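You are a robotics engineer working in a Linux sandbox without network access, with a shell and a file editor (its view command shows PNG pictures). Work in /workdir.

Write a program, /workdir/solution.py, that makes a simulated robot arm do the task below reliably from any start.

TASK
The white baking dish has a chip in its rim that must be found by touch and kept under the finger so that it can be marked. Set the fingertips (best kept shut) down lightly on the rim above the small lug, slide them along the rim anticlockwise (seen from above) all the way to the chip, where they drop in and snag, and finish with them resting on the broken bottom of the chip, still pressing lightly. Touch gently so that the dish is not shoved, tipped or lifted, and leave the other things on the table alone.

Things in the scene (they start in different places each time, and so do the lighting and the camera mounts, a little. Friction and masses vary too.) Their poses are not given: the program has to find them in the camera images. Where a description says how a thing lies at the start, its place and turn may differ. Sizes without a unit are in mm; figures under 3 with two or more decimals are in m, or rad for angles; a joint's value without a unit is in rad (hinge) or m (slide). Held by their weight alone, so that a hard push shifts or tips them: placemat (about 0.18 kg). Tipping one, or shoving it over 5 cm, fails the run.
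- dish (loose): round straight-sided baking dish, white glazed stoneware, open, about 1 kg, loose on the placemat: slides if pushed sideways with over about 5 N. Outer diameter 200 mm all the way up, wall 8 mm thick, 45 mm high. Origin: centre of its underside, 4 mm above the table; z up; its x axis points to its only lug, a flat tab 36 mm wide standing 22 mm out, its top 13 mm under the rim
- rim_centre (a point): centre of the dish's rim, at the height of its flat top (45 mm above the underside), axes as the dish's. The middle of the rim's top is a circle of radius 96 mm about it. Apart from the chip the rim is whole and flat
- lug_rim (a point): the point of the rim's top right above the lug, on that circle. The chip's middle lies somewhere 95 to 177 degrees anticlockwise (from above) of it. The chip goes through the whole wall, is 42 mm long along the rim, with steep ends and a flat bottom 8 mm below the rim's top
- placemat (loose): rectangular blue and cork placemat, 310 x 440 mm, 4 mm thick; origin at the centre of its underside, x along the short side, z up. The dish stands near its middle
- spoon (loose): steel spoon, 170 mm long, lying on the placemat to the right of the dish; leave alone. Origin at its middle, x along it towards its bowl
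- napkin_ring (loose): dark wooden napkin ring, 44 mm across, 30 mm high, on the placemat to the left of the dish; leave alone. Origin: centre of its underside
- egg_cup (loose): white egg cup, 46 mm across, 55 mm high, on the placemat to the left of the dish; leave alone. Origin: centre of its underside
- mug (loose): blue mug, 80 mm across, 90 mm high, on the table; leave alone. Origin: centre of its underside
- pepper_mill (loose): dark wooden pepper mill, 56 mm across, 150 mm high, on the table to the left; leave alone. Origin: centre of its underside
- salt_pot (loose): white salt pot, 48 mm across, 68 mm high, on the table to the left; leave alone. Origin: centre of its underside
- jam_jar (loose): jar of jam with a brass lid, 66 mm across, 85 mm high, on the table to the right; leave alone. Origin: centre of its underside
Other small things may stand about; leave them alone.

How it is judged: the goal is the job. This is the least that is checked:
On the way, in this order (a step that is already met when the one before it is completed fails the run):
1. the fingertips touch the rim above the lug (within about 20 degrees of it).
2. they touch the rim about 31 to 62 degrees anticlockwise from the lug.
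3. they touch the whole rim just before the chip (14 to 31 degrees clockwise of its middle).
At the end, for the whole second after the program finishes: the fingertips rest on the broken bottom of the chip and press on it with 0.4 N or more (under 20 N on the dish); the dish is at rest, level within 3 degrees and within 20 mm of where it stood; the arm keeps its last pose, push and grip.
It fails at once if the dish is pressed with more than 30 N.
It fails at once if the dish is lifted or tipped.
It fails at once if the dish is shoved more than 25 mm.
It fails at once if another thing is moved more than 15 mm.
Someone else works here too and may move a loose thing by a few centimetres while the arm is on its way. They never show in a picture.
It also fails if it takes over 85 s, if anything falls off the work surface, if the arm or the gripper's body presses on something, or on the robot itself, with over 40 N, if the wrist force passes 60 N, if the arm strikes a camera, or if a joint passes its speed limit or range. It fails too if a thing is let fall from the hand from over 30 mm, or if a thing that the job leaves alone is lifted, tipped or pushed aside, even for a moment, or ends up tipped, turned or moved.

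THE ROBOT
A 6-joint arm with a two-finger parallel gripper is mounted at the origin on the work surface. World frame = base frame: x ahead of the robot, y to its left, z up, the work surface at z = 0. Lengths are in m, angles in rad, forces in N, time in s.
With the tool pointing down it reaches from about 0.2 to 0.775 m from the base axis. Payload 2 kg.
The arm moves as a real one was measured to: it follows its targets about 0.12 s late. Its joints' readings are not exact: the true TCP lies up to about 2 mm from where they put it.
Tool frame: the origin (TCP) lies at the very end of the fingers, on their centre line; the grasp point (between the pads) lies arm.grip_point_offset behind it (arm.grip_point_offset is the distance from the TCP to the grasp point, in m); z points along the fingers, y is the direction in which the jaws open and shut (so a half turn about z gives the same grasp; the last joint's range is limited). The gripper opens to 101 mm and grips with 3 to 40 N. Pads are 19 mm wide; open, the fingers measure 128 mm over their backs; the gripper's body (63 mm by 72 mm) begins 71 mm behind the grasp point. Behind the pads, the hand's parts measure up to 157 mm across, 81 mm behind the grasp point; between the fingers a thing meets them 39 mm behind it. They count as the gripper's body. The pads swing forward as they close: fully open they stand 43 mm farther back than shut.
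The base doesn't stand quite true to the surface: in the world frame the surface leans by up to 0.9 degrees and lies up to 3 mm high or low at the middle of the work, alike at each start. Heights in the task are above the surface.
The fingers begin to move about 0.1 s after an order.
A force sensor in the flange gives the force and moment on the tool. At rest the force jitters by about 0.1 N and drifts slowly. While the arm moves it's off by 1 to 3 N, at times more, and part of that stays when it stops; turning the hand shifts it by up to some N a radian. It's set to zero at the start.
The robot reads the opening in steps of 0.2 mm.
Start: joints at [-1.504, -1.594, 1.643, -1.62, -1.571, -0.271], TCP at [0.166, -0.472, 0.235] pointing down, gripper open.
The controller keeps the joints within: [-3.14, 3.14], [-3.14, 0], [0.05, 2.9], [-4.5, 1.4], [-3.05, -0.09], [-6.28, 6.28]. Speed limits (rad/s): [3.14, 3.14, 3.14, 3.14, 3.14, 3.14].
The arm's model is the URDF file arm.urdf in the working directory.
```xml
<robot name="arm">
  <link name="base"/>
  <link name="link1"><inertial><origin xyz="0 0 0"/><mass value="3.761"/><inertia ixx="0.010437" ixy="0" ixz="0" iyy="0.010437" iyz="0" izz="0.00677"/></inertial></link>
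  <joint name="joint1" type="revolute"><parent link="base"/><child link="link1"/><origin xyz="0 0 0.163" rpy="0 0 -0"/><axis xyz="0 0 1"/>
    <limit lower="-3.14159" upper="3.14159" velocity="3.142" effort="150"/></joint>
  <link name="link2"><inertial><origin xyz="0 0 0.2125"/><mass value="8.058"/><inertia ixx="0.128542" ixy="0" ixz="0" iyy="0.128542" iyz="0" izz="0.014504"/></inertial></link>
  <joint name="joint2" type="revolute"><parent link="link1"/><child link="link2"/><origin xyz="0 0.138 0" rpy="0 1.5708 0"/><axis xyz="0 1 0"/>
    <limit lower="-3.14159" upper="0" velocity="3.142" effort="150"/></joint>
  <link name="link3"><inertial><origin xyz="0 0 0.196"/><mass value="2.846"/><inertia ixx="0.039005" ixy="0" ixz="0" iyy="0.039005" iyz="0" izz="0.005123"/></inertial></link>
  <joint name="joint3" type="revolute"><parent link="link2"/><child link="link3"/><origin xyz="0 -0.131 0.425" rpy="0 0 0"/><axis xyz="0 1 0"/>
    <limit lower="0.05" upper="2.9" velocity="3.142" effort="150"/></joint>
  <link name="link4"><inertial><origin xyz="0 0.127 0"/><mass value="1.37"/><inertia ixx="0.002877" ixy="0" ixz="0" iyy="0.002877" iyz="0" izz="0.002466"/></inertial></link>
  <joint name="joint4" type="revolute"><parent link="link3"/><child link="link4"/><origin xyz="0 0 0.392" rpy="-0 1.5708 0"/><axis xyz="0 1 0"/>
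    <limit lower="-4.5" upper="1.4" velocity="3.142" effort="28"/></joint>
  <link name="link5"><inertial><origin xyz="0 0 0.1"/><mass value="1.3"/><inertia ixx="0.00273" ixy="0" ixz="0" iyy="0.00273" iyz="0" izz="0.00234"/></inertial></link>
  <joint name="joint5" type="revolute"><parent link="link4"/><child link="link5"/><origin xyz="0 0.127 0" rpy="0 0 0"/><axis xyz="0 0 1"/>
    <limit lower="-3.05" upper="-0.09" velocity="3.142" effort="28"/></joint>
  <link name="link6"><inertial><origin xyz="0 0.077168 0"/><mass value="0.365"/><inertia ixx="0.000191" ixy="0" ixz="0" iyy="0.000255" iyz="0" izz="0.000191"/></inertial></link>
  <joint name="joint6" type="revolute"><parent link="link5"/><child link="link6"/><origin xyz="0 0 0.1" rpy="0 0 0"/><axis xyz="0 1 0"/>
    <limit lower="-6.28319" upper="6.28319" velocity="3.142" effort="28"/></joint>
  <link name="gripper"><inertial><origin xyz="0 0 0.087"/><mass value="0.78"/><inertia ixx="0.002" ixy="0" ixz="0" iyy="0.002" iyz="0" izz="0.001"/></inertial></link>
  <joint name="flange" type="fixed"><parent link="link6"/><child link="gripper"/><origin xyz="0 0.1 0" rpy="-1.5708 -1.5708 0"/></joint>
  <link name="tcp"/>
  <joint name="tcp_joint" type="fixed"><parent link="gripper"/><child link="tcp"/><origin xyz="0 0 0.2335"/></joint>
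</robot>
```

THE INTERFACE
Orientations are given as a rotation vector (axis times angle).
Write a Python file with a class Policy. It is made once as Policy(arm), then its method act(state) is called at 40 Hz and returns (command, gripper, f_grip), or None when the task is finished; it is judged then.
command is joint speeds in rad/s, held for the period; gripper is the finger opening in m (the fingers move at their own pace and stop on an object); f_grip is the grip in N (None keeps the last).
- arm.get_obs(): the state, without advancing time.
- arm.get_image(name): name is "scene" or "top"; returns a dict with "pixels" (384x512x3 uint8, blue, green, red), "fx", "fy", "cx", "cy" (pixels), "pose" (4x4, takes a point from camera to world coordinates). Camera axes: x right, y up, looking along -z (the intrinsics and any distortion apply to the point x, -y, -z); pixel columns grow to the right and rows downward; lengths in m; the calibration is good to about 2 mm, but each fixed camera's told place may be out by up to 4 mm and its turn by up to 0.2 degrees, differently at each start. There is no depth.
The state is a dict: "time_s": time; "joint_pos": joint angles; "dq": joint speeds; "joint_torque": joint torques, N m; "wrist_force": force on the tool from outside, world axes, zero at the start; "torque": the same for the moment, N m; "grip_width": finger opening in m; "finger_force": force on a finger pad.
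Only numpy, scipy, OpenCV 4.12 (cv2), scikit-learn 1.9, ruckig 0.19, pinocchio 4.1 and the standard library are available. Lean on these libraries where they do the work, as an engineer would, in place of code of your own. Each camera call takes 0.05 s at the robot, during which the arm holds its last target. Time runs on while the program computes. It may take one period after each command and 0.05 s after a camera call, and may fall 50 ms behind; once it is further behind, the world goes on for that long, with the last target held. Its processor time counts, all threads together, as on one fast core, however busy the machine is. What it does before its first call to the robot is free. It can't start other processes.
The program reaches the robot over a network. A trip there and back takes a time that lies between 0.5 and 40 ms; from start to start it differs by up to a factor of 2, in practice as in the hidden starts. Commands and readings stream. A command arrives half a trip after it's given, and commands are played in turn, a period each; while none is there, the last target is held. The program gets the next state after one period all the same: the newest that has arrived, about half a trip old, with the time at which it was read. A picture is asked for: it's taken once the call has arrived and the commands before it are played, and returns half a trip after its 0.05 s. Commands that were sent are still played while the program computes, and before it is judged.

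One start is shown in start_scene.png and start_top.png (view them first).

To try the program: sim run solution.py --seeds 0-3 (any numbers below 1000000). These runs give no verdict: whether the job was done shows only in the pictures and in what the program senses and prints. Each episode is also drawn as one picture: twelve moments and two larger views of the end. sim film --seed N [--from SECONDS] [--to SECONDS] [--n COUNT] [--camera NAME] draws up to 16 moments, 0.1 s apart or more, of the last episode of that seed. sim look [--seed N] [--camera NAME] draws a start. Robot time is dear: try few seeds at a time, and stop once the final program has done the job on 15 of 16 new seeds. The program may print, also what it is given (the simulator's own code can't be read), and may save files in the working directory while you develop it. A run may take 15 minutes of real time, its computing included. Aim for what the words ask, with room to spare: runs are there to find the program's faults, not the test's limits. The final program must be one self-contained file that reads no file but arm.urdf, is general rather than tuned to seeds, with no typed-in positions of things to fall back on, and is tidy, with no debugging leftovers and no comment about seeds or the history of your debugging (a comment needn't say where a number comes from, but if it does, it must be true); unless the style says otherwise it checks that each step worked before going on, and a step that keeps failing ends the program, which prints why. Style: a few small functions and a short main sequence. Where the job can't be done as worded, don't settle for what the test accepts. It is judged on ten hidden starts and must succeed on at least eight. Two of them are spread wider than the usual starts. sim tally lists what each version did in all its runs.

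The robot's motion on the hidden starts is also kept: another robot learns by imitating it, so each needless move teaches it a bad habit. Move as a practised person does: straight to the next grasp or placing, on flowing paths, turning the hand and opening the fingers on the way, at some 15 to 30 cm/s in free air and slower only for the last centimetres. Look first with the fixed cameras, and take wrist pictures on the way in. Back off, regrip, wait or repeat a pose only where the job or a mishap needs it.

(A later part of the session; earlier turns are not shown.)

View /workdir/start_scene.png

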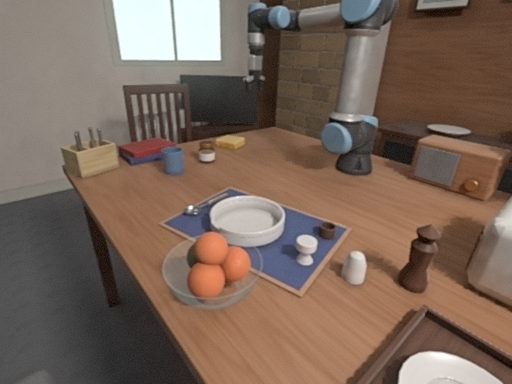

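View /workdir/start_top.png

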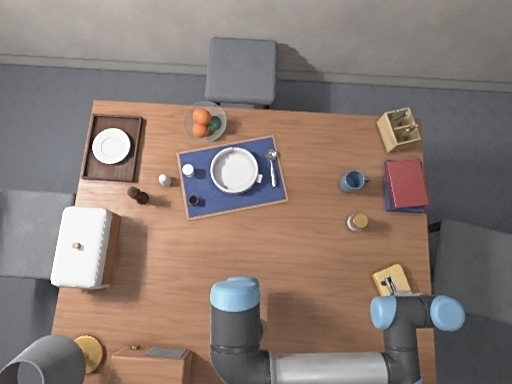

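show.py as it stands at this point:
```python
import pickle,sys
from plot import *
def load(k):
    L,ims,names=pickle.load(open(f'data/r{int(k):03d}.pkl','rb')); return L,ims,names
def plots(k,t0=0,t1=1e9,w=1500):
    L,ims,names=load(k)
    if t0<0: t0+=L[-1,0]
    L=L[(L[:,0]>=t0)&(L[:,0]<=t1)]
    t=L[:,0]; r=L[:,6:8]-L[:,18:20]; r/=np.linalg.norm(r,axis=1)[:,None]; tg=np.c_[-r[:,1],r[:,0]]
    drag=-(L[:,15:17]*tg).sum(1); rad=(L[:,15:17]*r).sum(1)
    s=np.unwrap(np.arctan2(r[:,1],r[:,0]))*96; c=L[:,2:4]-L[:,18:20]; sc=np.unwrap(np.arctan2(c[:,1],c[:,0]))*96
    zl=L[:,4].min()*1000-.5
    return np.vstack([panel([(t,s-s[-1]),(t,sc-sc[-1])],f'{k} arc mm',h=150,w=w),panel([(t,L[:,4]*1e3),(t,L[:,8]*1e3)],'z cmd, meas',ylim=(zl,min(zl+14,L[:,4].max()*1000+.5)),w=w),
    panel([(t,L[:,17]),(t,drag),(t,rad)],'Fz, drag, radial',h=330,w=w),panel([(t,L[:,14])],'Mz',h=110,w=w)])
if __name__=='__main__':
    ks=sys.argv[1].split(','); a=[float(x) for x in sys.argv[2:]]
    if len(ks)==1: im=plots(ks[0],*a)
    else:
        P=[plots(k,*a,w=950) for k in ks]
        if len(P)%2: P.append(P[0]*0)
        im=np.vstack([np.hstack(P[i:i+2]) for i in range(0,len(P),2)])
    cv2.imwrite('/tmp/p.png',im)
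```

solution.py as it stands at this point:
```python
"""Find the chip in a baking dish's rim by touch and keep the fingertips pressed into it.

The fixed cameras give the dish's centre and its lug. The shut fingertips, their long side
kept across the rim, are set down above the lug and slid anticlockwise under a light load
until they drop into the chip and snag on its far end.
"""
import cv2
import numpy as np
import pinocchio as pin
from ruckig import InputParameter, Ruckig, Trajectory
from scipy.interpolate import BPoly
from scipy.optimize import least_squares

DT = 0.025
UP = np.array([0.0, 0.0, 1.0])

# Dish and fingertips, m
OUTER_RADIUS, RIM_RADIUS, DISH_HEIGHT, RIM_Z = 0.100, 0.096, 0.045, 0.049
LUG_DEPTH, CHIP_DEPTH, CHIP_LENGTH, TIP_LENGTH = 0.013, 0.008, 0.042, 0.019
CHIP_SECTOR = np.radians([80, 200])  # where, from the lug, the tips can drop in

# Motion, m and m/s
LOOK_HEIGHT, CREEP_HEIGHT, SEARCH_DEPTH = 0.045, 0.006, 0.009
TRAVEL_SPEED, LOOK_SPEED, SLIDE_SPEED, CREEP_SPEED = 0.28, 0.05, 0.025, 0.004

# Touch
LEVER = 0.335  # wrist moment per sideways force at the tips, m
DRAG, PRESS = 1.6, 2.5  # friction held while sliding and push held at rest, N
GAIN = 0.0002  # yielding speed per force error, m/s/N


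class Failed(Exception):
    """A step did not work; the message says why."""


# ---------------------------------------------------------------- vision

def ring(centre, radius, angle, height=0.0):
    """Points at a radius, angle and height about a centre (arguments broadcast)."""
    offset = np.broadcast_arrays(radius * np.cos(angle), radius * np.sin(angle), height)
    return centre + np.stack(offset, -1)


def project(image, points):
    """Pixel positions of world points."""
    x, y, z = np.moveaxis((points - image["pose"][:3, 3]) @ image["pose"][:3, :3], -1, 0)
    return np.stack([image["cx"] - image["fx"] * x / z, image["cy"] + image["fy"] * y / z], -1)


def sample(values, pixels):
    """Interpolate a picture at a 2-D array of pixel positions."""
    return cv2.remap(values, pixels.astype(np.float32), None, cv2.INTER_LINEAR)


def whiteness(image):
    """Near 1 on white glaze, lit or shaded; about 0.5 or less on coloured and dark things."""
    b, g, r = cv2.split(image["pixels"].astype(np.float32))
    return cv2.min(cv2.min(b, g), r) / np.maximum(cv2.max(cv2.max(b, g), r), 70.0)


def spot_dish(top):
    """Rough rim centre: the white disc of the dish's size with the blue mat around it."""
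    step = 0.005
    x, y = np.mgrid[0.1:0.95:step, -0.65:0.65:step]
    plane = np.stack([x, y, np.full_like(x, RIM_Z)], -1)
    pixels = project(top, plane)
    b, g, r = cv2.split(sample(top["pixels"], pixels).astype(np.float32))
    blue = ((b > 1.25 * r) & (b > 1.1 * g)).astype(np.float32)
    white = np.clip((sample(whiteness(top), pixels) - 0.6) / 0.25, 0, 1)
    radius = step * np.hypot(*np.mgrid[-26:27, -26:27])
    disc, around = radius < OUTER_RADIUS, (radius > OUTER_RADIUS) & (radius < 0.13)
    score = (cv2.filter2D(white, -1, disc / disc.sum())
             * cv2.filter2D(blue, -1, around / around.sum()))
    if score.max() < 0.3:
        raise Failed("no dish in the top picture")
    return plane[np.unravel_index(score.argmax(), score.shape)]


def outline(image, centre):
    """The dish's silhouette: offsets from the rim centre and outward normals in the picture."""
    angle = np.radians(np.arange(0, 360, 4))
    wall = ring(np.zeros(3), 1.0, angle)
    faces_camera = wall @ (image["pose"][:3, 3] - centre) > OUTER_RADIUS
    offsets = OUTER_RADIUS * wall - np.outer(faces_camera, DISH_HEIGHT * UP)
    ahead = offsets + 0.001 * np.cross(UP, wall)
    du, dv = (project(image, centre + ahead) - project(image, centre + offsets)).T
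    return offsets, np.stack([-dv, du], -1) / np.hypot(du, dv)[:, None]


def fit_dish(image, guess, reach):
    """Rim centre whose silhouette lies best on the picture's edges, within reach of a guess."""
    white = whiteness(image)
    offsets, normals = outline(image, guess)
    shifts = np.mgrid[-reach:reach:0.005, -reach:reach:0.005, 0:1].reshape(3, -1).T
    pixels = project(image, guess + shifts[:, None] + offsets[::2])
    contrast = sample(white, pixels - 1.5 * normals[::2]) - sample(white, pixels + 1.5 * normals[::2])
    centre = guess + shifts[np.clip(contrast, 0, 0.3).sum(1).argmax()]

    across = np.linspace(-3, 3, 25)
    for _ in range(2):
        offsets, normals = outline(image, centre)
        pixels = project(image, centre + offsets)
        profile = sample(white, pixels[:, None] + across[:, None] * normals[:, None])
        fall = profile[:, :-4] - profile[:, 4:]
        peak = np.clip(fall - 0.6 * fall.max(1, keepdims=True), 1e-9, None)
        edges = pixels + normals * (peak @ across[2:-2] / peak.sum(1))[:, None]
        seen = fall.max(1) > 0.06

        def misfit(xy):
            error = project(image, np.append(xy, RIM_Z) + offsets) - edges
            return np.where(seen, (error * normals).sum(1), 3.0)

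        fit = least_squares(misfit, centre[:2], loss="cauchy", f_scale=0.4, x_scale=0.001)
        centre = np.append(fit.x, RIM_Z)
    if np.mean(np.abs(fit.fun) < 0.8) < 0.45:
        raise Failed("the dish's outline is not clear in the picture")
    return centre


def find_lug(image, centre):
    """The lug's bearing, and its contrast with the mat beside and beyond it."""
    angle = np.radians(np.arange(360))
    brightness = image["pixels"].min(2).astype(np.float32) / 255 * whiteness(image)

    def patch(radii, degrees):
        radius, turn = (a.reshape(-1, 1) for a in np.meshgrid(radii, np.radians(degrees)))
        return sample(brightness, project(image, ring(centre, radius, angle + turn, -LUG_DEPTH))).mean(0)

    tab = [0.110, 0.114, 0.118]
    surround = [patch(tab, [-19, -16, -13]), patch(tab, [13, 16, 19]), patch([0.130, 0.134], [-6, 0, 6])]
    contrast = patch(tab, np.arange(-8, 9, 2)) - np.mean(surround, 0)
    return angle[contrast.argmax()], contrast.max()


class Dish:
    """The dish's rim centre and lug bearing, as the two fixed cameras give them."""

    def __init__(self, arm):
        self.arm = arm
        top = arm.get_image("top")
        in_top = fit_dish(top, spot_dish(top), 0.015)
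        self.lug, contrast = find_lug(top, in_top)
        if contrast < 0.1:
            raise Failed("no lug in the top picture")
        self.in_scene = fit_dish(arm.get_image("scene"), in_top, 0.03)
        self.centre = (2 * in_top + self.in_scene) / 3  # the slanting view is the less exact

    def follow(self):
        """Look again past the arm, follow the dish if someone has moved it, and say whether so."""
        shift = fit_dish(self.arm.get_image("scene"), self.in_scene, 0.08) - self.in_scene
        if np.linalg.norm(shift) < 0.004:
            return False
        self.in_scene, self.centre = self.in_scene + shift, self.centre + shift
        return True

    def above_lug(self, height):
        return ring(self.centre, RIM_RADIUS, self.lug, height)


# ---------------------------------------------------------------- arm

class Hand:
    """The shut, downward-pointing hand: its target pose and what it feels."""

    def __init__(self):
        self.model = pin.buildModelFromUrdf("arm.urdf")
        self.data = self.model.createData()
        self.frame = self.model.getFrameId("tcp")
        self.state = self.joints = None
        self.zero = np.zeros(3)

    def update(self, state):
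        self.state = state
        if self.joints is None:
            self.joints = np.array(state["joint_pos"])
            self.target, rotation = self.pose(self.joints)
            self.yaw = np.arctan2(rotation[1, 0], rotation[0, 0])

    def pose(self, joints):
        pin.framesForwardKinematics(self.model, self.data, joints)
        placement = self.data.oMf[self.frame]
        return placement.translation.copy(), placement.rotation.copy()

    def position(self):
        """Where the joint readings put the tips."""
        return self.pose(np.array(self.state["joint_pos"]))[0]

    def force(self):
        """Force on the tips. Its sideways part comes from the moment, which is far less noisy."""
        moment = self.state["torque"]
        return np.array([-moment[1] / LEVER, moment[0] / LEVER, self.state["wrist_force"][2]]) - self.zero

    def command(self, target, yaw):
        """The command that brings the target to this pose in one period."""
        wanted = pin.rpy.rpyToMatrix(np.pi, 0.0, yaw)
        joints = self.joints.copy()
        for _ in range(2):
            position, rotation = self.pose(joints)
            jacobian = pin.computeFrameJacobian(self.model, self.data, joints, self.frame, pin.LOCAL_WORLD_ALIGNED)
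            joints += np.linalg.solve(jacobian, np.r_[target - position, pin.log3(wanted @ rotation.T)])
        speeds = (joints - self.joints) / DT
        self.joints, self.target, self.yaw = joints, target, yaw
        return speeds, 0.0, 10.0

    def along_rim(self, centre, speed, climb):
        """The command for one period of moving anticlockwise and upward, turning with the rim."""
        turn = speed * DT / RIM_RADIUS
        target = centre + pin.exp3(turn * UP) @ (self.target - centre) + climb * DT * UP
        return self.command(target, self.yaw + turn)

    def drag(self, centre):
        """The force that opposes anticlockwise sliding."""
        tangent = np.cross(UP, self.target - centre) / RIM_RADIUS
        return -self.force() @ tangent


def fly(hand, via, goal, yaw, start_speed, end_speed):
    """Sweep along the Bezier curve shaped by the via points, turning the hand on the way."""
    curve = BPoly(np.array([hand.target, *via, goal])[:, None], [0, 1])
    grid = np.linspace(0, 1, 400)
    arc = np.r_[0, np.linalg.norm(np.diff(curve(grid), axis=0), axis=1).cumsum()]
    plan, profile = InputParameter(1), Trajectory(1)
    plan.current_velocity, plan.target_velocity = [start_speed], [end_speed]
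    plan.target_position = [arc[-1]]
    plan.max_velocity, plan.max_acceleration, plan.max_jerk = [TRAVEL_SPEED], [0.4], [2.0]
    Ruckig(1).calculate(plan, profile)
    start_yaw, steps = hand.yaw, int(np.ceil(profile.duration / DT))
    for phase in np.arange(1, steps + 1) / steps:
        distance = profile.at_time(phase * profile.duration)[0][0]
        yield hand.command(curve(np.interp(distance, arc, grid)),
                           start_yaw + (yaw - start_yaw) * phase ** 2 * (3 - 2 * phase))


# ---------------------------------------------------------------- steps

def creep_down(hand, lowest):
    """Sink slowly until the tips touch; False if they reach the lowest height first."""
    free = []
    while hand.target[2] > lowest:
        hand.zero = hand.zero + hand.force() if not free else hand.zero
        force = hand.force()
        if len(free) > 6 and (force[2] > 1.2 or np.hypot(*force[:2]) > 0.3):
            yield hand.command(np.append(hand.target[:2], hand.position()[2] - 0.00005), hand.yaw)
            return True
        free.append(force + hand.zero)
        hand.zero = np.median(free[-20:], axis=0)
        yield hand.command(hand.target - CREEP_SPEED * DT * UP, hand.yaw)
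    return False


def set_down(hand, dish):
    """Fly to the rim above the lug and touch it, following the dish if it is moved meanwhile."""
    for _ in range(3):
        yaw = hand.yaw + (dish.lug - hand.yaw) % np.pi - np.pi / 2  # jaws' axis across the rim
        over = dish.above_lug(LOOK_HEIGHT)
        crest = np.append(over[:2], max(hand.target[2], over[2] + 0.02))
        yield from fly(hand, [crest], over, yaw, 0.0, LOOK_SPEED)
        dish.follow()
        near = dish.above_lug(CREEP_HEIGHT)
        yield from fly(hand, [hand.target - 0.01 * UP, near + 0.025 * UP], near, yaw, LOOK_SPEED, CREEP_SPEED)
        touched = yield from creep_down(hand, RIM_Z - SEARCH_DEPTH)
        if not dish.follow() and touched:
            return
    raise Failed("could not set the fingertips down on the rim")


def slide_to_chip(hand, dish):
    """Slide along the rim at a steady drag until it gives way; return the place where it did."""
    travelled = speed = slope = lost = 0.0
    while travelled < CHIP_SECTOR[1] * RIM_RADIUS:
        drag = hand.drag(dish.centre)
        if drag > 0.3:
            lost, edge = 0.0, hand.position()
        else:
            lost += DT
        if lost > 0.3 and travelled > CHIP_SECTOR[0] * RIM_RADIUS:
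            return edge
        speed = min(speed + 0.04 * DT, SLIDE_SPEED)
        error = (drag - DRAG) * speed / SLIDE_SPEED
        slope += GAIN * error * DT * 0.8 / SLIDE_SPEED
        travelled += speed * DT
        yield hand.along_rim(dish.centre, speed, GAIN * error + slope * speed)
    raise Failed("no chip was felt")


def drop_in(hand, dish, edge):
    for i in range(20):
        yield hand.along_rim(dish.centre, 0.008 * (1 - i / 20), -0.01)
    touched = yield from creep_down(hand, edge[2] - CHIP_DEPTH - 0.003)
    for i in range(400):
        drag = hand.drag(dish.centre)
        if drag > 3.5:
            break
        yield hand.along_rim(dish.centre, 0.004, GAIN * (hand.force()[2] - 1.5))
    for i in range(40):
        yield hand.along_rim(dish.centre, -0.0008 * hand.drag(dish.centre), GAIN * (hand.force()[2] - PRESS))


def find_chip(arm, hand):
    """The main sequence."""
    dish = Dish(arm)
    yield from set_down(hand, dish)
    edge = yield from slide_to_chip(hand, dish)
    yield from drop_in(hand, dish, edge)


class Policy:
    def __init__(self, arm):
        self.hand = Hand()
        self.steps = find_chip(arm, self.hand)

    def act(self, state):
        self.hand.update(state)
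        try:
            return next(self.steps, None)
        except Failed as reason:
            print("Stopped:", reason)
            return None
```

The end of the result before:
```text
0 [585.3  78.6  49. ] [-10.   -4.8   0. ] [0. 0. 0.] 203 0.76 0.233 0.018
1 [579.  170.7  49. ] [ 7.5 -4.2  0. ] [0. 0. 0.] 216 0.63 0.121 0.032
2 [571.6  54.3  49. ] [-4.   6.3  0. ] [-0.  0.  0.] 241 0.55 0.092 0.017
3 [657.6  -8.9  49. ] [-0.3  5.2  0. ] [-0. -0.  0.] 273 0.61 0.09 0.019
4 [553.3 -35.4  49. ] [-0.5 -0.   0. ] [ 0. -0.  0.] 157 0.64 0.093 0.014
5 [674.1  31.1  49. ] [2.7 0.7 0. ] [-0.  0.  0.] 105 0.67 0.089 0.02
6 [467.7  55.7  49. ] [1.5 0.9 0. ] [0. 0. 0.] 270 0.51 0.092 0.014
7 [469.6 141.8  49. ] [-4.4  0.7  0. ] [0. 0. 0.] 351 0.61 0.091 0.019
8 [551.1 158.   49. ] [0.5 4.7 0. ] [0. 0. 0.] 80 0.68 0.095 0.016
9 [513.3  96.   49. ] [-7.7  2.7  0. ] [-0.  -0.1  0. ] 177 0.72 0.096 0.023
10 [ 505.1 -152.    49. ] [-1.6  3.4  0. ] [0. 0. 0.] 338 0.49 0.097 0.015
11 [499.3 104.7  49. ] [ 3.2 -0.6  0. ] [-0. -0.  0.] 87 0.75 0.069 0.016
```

```bash
cd /workdir; sim run dev.py --seeds 2; python3 show.py 0 4
```

View /tmp/p.png

```text
seed 2: ran (20.53 s)
  peaks (forces smoothed over 0.04 s; joint_speed as a share of its limit): {'wrist_N': 5.1, 'joint_speed': 0.21}
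  printed:
    t 0.0 dish ([570.2, 56.4], 241)
    data/r000.pkl [(0.0, 'set_down/fly'), (3.92, 'set_down/creep_down'), (5.92, 'slide_to_chip'), (14.1, 'drop_in'), (14.6, 'drop_in/creep_down'), (15.38, 'drop_in'), (18.85, '')]
seed 2 drawn, picture: /workdir/pics/film_15_2.png
1 run
```

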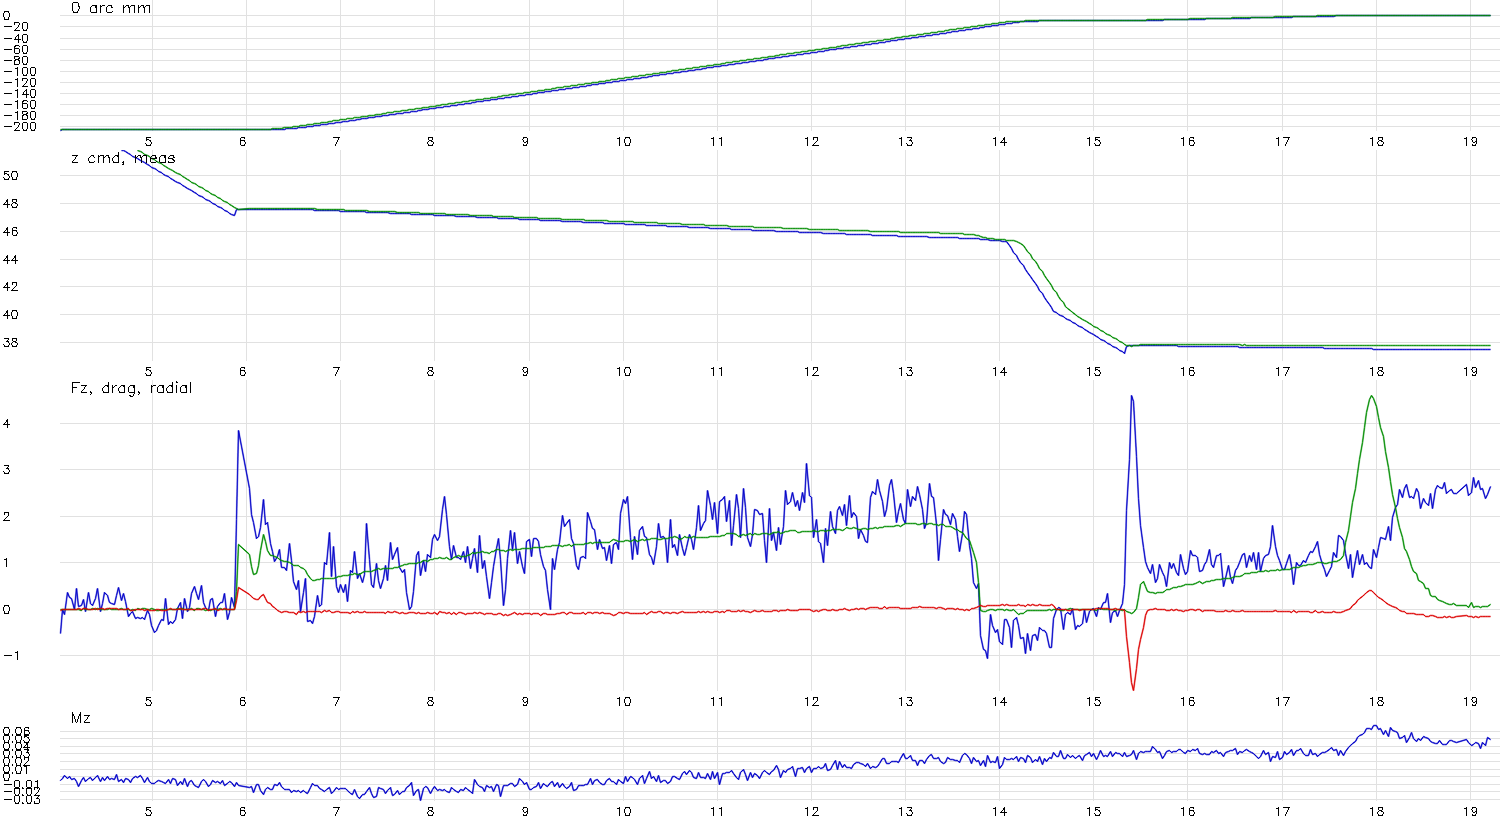

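```bash
cd /workdir; python3 - <<'E'
s=open('solution.py').read()
a=s.index('# ---------------------------------------------------------------- steps'); b=s.index('class Policy')
s=s[:a]+'''# ---------------------------------------------------------------- steps

def sink(hand, dish, slow_from, lowest, speed=0.0):
    """Sink until the tips touch, braking any speed along the rim; False if nothing is met."""
    while hand.target[2] > lowest:
        hand.tare()
        force = hand.force()
        if force[2] > 2.0 or np.hypot(*force[:2]) > 0.3:
            overrun = hand.position()[2] - hand.target[2]
            yield hand.along_rim(dish, 0.0, (overrun - 0.0001) / DT)
            return True
        speed *= 0.88
        yield hand.along_rim(dish, speed, -DROP_SPEED if hand.target[2] > slow_from else -CREEP_SPEED)
    return False


def set_down(hand, dish):
    """Fly to the rim above the lug and touch it, following the dish if it is moved meanwhile."""
    yaw = hand.yaw + (dish.lug - hand.yaw) % np.pi - np.pi / 2  # the jaws' axis across the rim
    over = dish.above_lug(LOOK_HEIGHT)
    crest = np.append(over[:2], max(hand.target[2], over[2] + 0.03))
    rise = [np.append(hand.target[:2], crest[2])] if hand.target[2] < over[2] else []
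    yield from fly(hand, [*rise, crest], over, yaw, 0.0, LOOK_SPEED)
    dish.follow()
    near = dish.above_lug(CREEP_HEIGHT)
    yield from fly(hand, [hand.target - 0.01 * UP, near + 0.025 * UP], near, yaw, LOOK_SPEED, CREEP_SPEED)
    if not (yield from sink(hand, dish, near[2] + 0.001, RIM_Z - SEARCH_DEPTH)):
        raise Failed("the rim was not felt above the lug")
    if dish.follow():
        raise Failed("the dish moved as the fingertips came down")


def slide(hand, dish):
    """Slide along the rim at a steady drag until it gives way; return its height and the speed."""
    speed = slope = unfelt = 0.0
    height = hand.position()[2]
    while unfelt < 0.15 or speed < SLIDE_SPEED:
        drag = hand.drag(dish)
        if drag > 4.0 or hand.force()[2] > 12.0:
            raise Failed("the fingertips caught on the rim")
        if dish.turn_from_lug(hand.target) > CHIP_SECTOR[1]:
            raise Failed("no chip was felt along the rim")
        unfelt = unfelt + DT if drag < 0.25 else 0.0
        if drag > DRAG / 2:
            height = hand.position()[2]
        speed = min(speed + 0.04 * DT, SLIDE_SPEED)
        climb = GAIN * (drag - DRAG) * speed / SLIDE_SPEED
        slope += climb * DT / SLIDE_SPEED  # learns how the rim leans
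        yield hand.along_rim(dish, speed, climb + slope * speed)
    return height


def slide_into_chip(hand, dish):
    """Follow the rim until the tips have dropped to the chip's bottom; return its height."""
    for _ in range(4):
        rim = yield from slide(hand, dish)
        bottom = rim - CHIP_DEPTH
        if not (yield from sink(hand, dish, bottom + 0.0015, bottom - 0.003, SLIDE_SPEED)):
            raise Failed("the fingertips slipped off the rim")
        if hand.target[2] < bottom + 0.002 and dish.turn_from_lug(hand.target) > CHIP_SECTOR[0]:
            return hand.position()[2]
    raise Failed("the fingertips kept losing the rim")


def snag(hand, dish):
    """Slide on over the chip's bottom until its far end stops the tips."""
    for _ in range(int((CHIP_LENGTH - TIP_LENGTH) / CREEP_SPEED / DT)):
        drag = hand.drag(dish)
        if drag > SNAG:
            return
        yield hand.along_rim(dish, CREEP_SPEED, GAIN * min(drag - DRAG / 2, 0.3))
    raise Failed("the fingertips did not snag on the chip's end")


def rest(hand, dish, bottom):
    """Ease off the chip's end and settle to a light push on its bottom."""
    pushes = []
    for _ in range(int(3.0 / DT)):
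        drag = hand.drag(dish)
        pushes.append(hand.force()[2])
        settled = len(pushes) > 20 and abs(np.mean(pushes[-10:]) - PRESS) < 0.5 and abs(drag) < 0.5
        if settled and abs(hand.position()[2] - bottom) < 0.001:
            return
        yield hand.along_rim(dish, -0.0008 * drag, GAIN * (pushes[-1] - PRESS))
    raise Failed("the fingertips did not come to rest on the chip's bottom")


def find_chip(arm, hand):
    """The main sequence; after a mishap it starts again from the lug."""
    dish = Dish(arm)
    for _ in range(3):
        try:
            yield from set_down(hand, dish)
            bottom = yield from slide_into_chip(hand, dish)
            yield from snag(hand, dish)
            yield from rest(hand, dish, bottom)
            return
        except Failed as reason:
            print("Attempt failed:", reason)
    raise Failed("three attempts failed")


'''+s[b:]
s=s.replace("; return its height and the speed.","; return its height there.")
s=s.replace("import cv2\n","from collections import deque\n\nimport cv2\n")
s=s.replace("TRAVEL_SPEED, LOOK_SPEED, SLIDE_SPEED, CREEP_SPEED = 0.28, 0.05, 0.025, 0.004","TRAVEL_SPEED, LOOK_SPEED, SLIDE_SPEED, DROP_SPEED, CREEP_SPEED = 0.28, 0.05, 0.03, 0.012, 0.0035")
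s=s.replace("DRAG, PRESS = 1.6, 2.5  # friction held while sliding and push held at rest, N\nGAIN = 0.0002","DRAG, SNAG, PRESS = 1.6, 2.0, 3.0  # friction while sliding, resistance at the chip's end, final push, N\nGAIN = 0.00035")
s=s.replace('''        return ring(self.centre, RIM_RADIUS, self.lug, height)
''','''        return ring(self.centre, RIM_RADIUS, self.lug, height)

    def turn_from_lug(self, point):
        """A point's angle anticlockwise of the lug, from -90 to 270 degrees."""
        x, y, _ = point - self.centre
        return (np.arctan2(y, x) - self.lug + np.pi / 2) % (2 * np.pi) - np.pi / 2
''')
s=s.replace('''        self.zero = np.zeros(3)

    def update(self, state):
        self.state = state
''','''        self.readings, self.zero = deque(maxlen=11), np.zeros(3)

    def update(self, state):
        """Take in a state. Sideways force is read from the moment, which is far less noisy."""
        self.state = state
        moment = state["torque"]
        self.readings.append(np.array([-moment[1] / LEVER, moment[0] / LEVER, state["wrist_force"][2]]))
''')
a=s.index('    def force(self)'); b=s.index('    def command(')
s=s[:a]+'''    def tare(self):
        """Take the latest readings as those of tips in free air."""
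        self.zero = np.median(self.readings, axis=0)

    def force(self):
        return self.readings[-1] - self.zero

'''+s[b:]
s=s.replace("def along_rim(self, centre,","def along_rim(self, dish,").replace("target = centre + pin.exp3(turn * UP) @ (self.target - centre)","target = dish.centre + pin.exp3(turn * UP) @ (self.target - dish.centre)")
s=s.replace("def drag(self, centre)","def drag(self, dish)").replace("np.cross(UP, self.target - centre)","np.cross(UP, self.target - dish.centre)")
open('solution.py','w').write(s)
E
sim run dev.py --seeds 3-6; python3 show.py 1,2,3,4 4
```

View /tmp/p.png

```text
seed 3: ran (20.92 s, 0.07 s of it while the program computed)
  peaks (forces smoothed over 0.04 s; joint_speed as a share of its limit): {'wrist_N': 3.74, 'joint_speed': 0.19}
  printed:
    t 0.0 dish ([657.6, -7.2], 273)
    data/r001.pkl [(0.0, 'set_down/fly'), (4.15, 'set_down/sink'), (6.75, 'slide_into_chip/slide'), (15.92, 'slide_into_chip/sink'), (16.84, 'snag'), (18.72, 'rest'), (19.27, '')]
seed 4: ran (21.44 s)
  peaks (forces smoothed over 0.04 s; joint_speed as a share of its limit): {'wrist_N': 4.82, 'joint_speed': 0.34}
  printed:
    t 0.0 dish ([553.1, -35.4], 157)
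    data/r002.pkl [(0.0, 'set_down/fly'), (3.89, 'set_down/sink'), (6.02, 'slide_into_chip/slide'), (15.84, 'slide_into_chip/sink'), (16.92, 'snag'), (19.04, 'rest'), (19.77, '')]
seed 5: ran (28.39 s)
  peaks (forces smoothed over 0.04 s; joint_speed as a share of its limit): {'wrist_N': 4.69, 'joint_speed': 0.21}
  printed:
    t 0.0 dish ([675.0, 31.3], 105)
    Attempt failed: the dish's outline is not clear in the picture
    Attempt failed: the dish's outline is not clear in the picture
    data/r003.pkl [(0.0, 'set_down/fly'), (4.59, 'set_down/sink'), (7.39, 'set_down/fly'), (9.28, 'set_down/sink'), (12.07, 'set_down/fly'), (13.96, 'set_down/sink'), (16.76, 'slide_into_chip/slide'), (22.61, 'slide_into_chip/sink'), (23.66, 'snag'), (25.88, 'rest'), (26.71, '')]
seed 6: ran (36.17 s)
  peaks (forces smoothed over 0.04 s; joint_speed as a share of its limit): {'wrist_N': 4.83, 'joint_speed': 0.22}
  printed:
    t 0.0 dish ([468.2, 56.0], 270)
    Attempt failed: no chip was felt along the rim
    data/r004.pkl [(0.0, 'set_down/fly'), (3.73, 'set_down/sink'), (5.81, 'slide_into_chip/slide'), (17.43, 'set_down/fly'), (19.79, 'set_down/sink'), (21.87, 'slide_into_chip/slide'), (30.71, 'slide_into_chip/sink'), (31.68, 'snag'), (33.83, 'rest'), (34.51, '')]
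seed 3 drawn, picture: /workdir/pics/film_19_3.png
seed 4 drawn, picture: /workdir/pics/film_19_4.png
seed 5 drawn, picture: /workdir/pics/film_19_5.png
seed 6 drawn, picture: /workdir/pics/film_19_6.png
4 run
```

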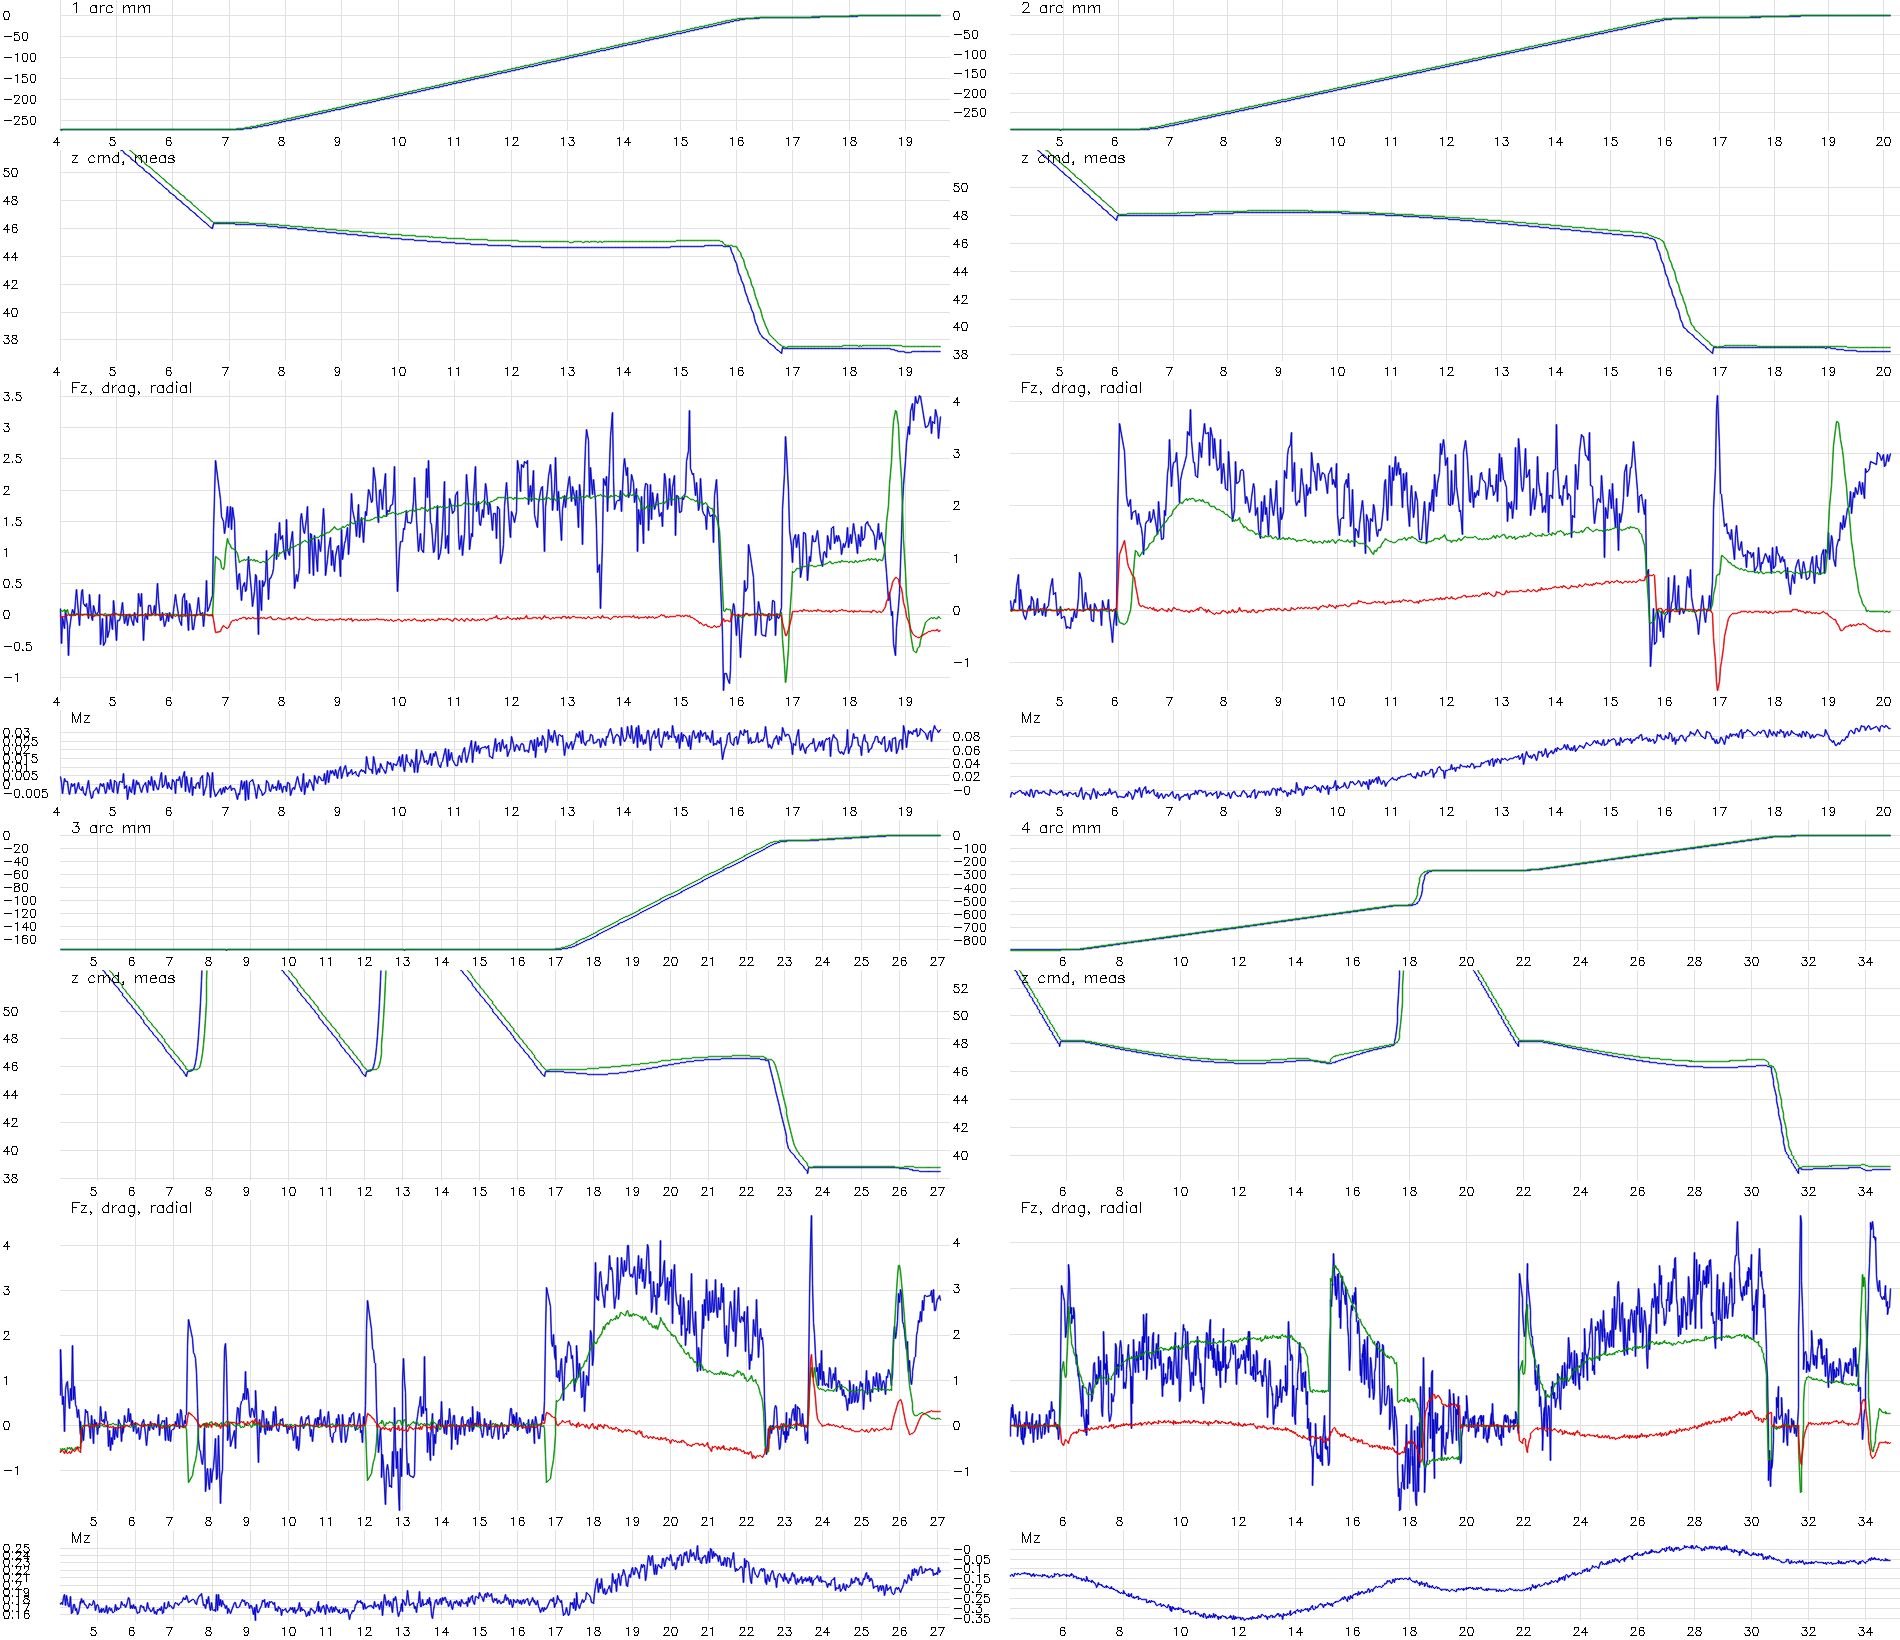

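```bash
cd /workdir; python3 - <<'E'
from show import *
from solution import *
import solution
S=[];S2=[]
for k in range(5):
    L,ims,names=load(k)
    for j,(t,n) in enumerate(names):
        if n.endswith('slide') or n=='slide_to_chip':
            X=L[(L[:,0]>t+1.2)&(L[:,0]<names[j+1][0]-.7)]
            zc=np.interp(X[:,0]-.15,L[:,0],L[:,4]); r=X[:,6:8]-X[:,18:20]; r/=np.linalg.norm(r,axis=1)[:,None]; tg=np.c_[-r[:,1],r[:,0]]
            drag=-(X[:,15:17]*tg).sum(1)
            ang=np.degrees(np.arctan2(tg[:,1],tg[:,0])-np.arctan2(X[:,7],X[:,6]))%360
            S.append((ang,drag/((X[:,8]-zc)*1e3))); S2.append((ang,drag/np.convolve(X[:,17],np.ones(21)/21,'same')))
cv2.imwrite('/tmp/p.png',np.vstack([panel(S,'drag per mm vs heading',dots=True,h=350,ylim=(0,30)),panel(S2,'mu',dots=True,ylim=(0,2))]))
L,ims,names=load(3)
c=fit_dish(ims[1][2],L[0,18:21],.03)
T=[]
for t,n,i in ims[1:4]:
    z=cv2.resize(i['pixels'][165:265,180:300],None,fx=5,fy=5,interpolation=2); w=cv2.cvtColor((cv2.resize(whiteness(i)[165:265,180:300],None,fx=5,fy=5)*255).astype(np.uint8),cv2.COLOR_GRAY2BGR)
    for p in project(i,c+outline(i,c)[0]): cv2.circle(w,tuple(((p-[180,165]+.5)*5).astype(int).tolist()),1,(0,0,255),-1)
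    T.append(np.vstack([z,w]))
cv2.imwrite('/tmp/z.png',np.hstack(T))
E
```

View /tmp/p.png

View /tmp/z.png

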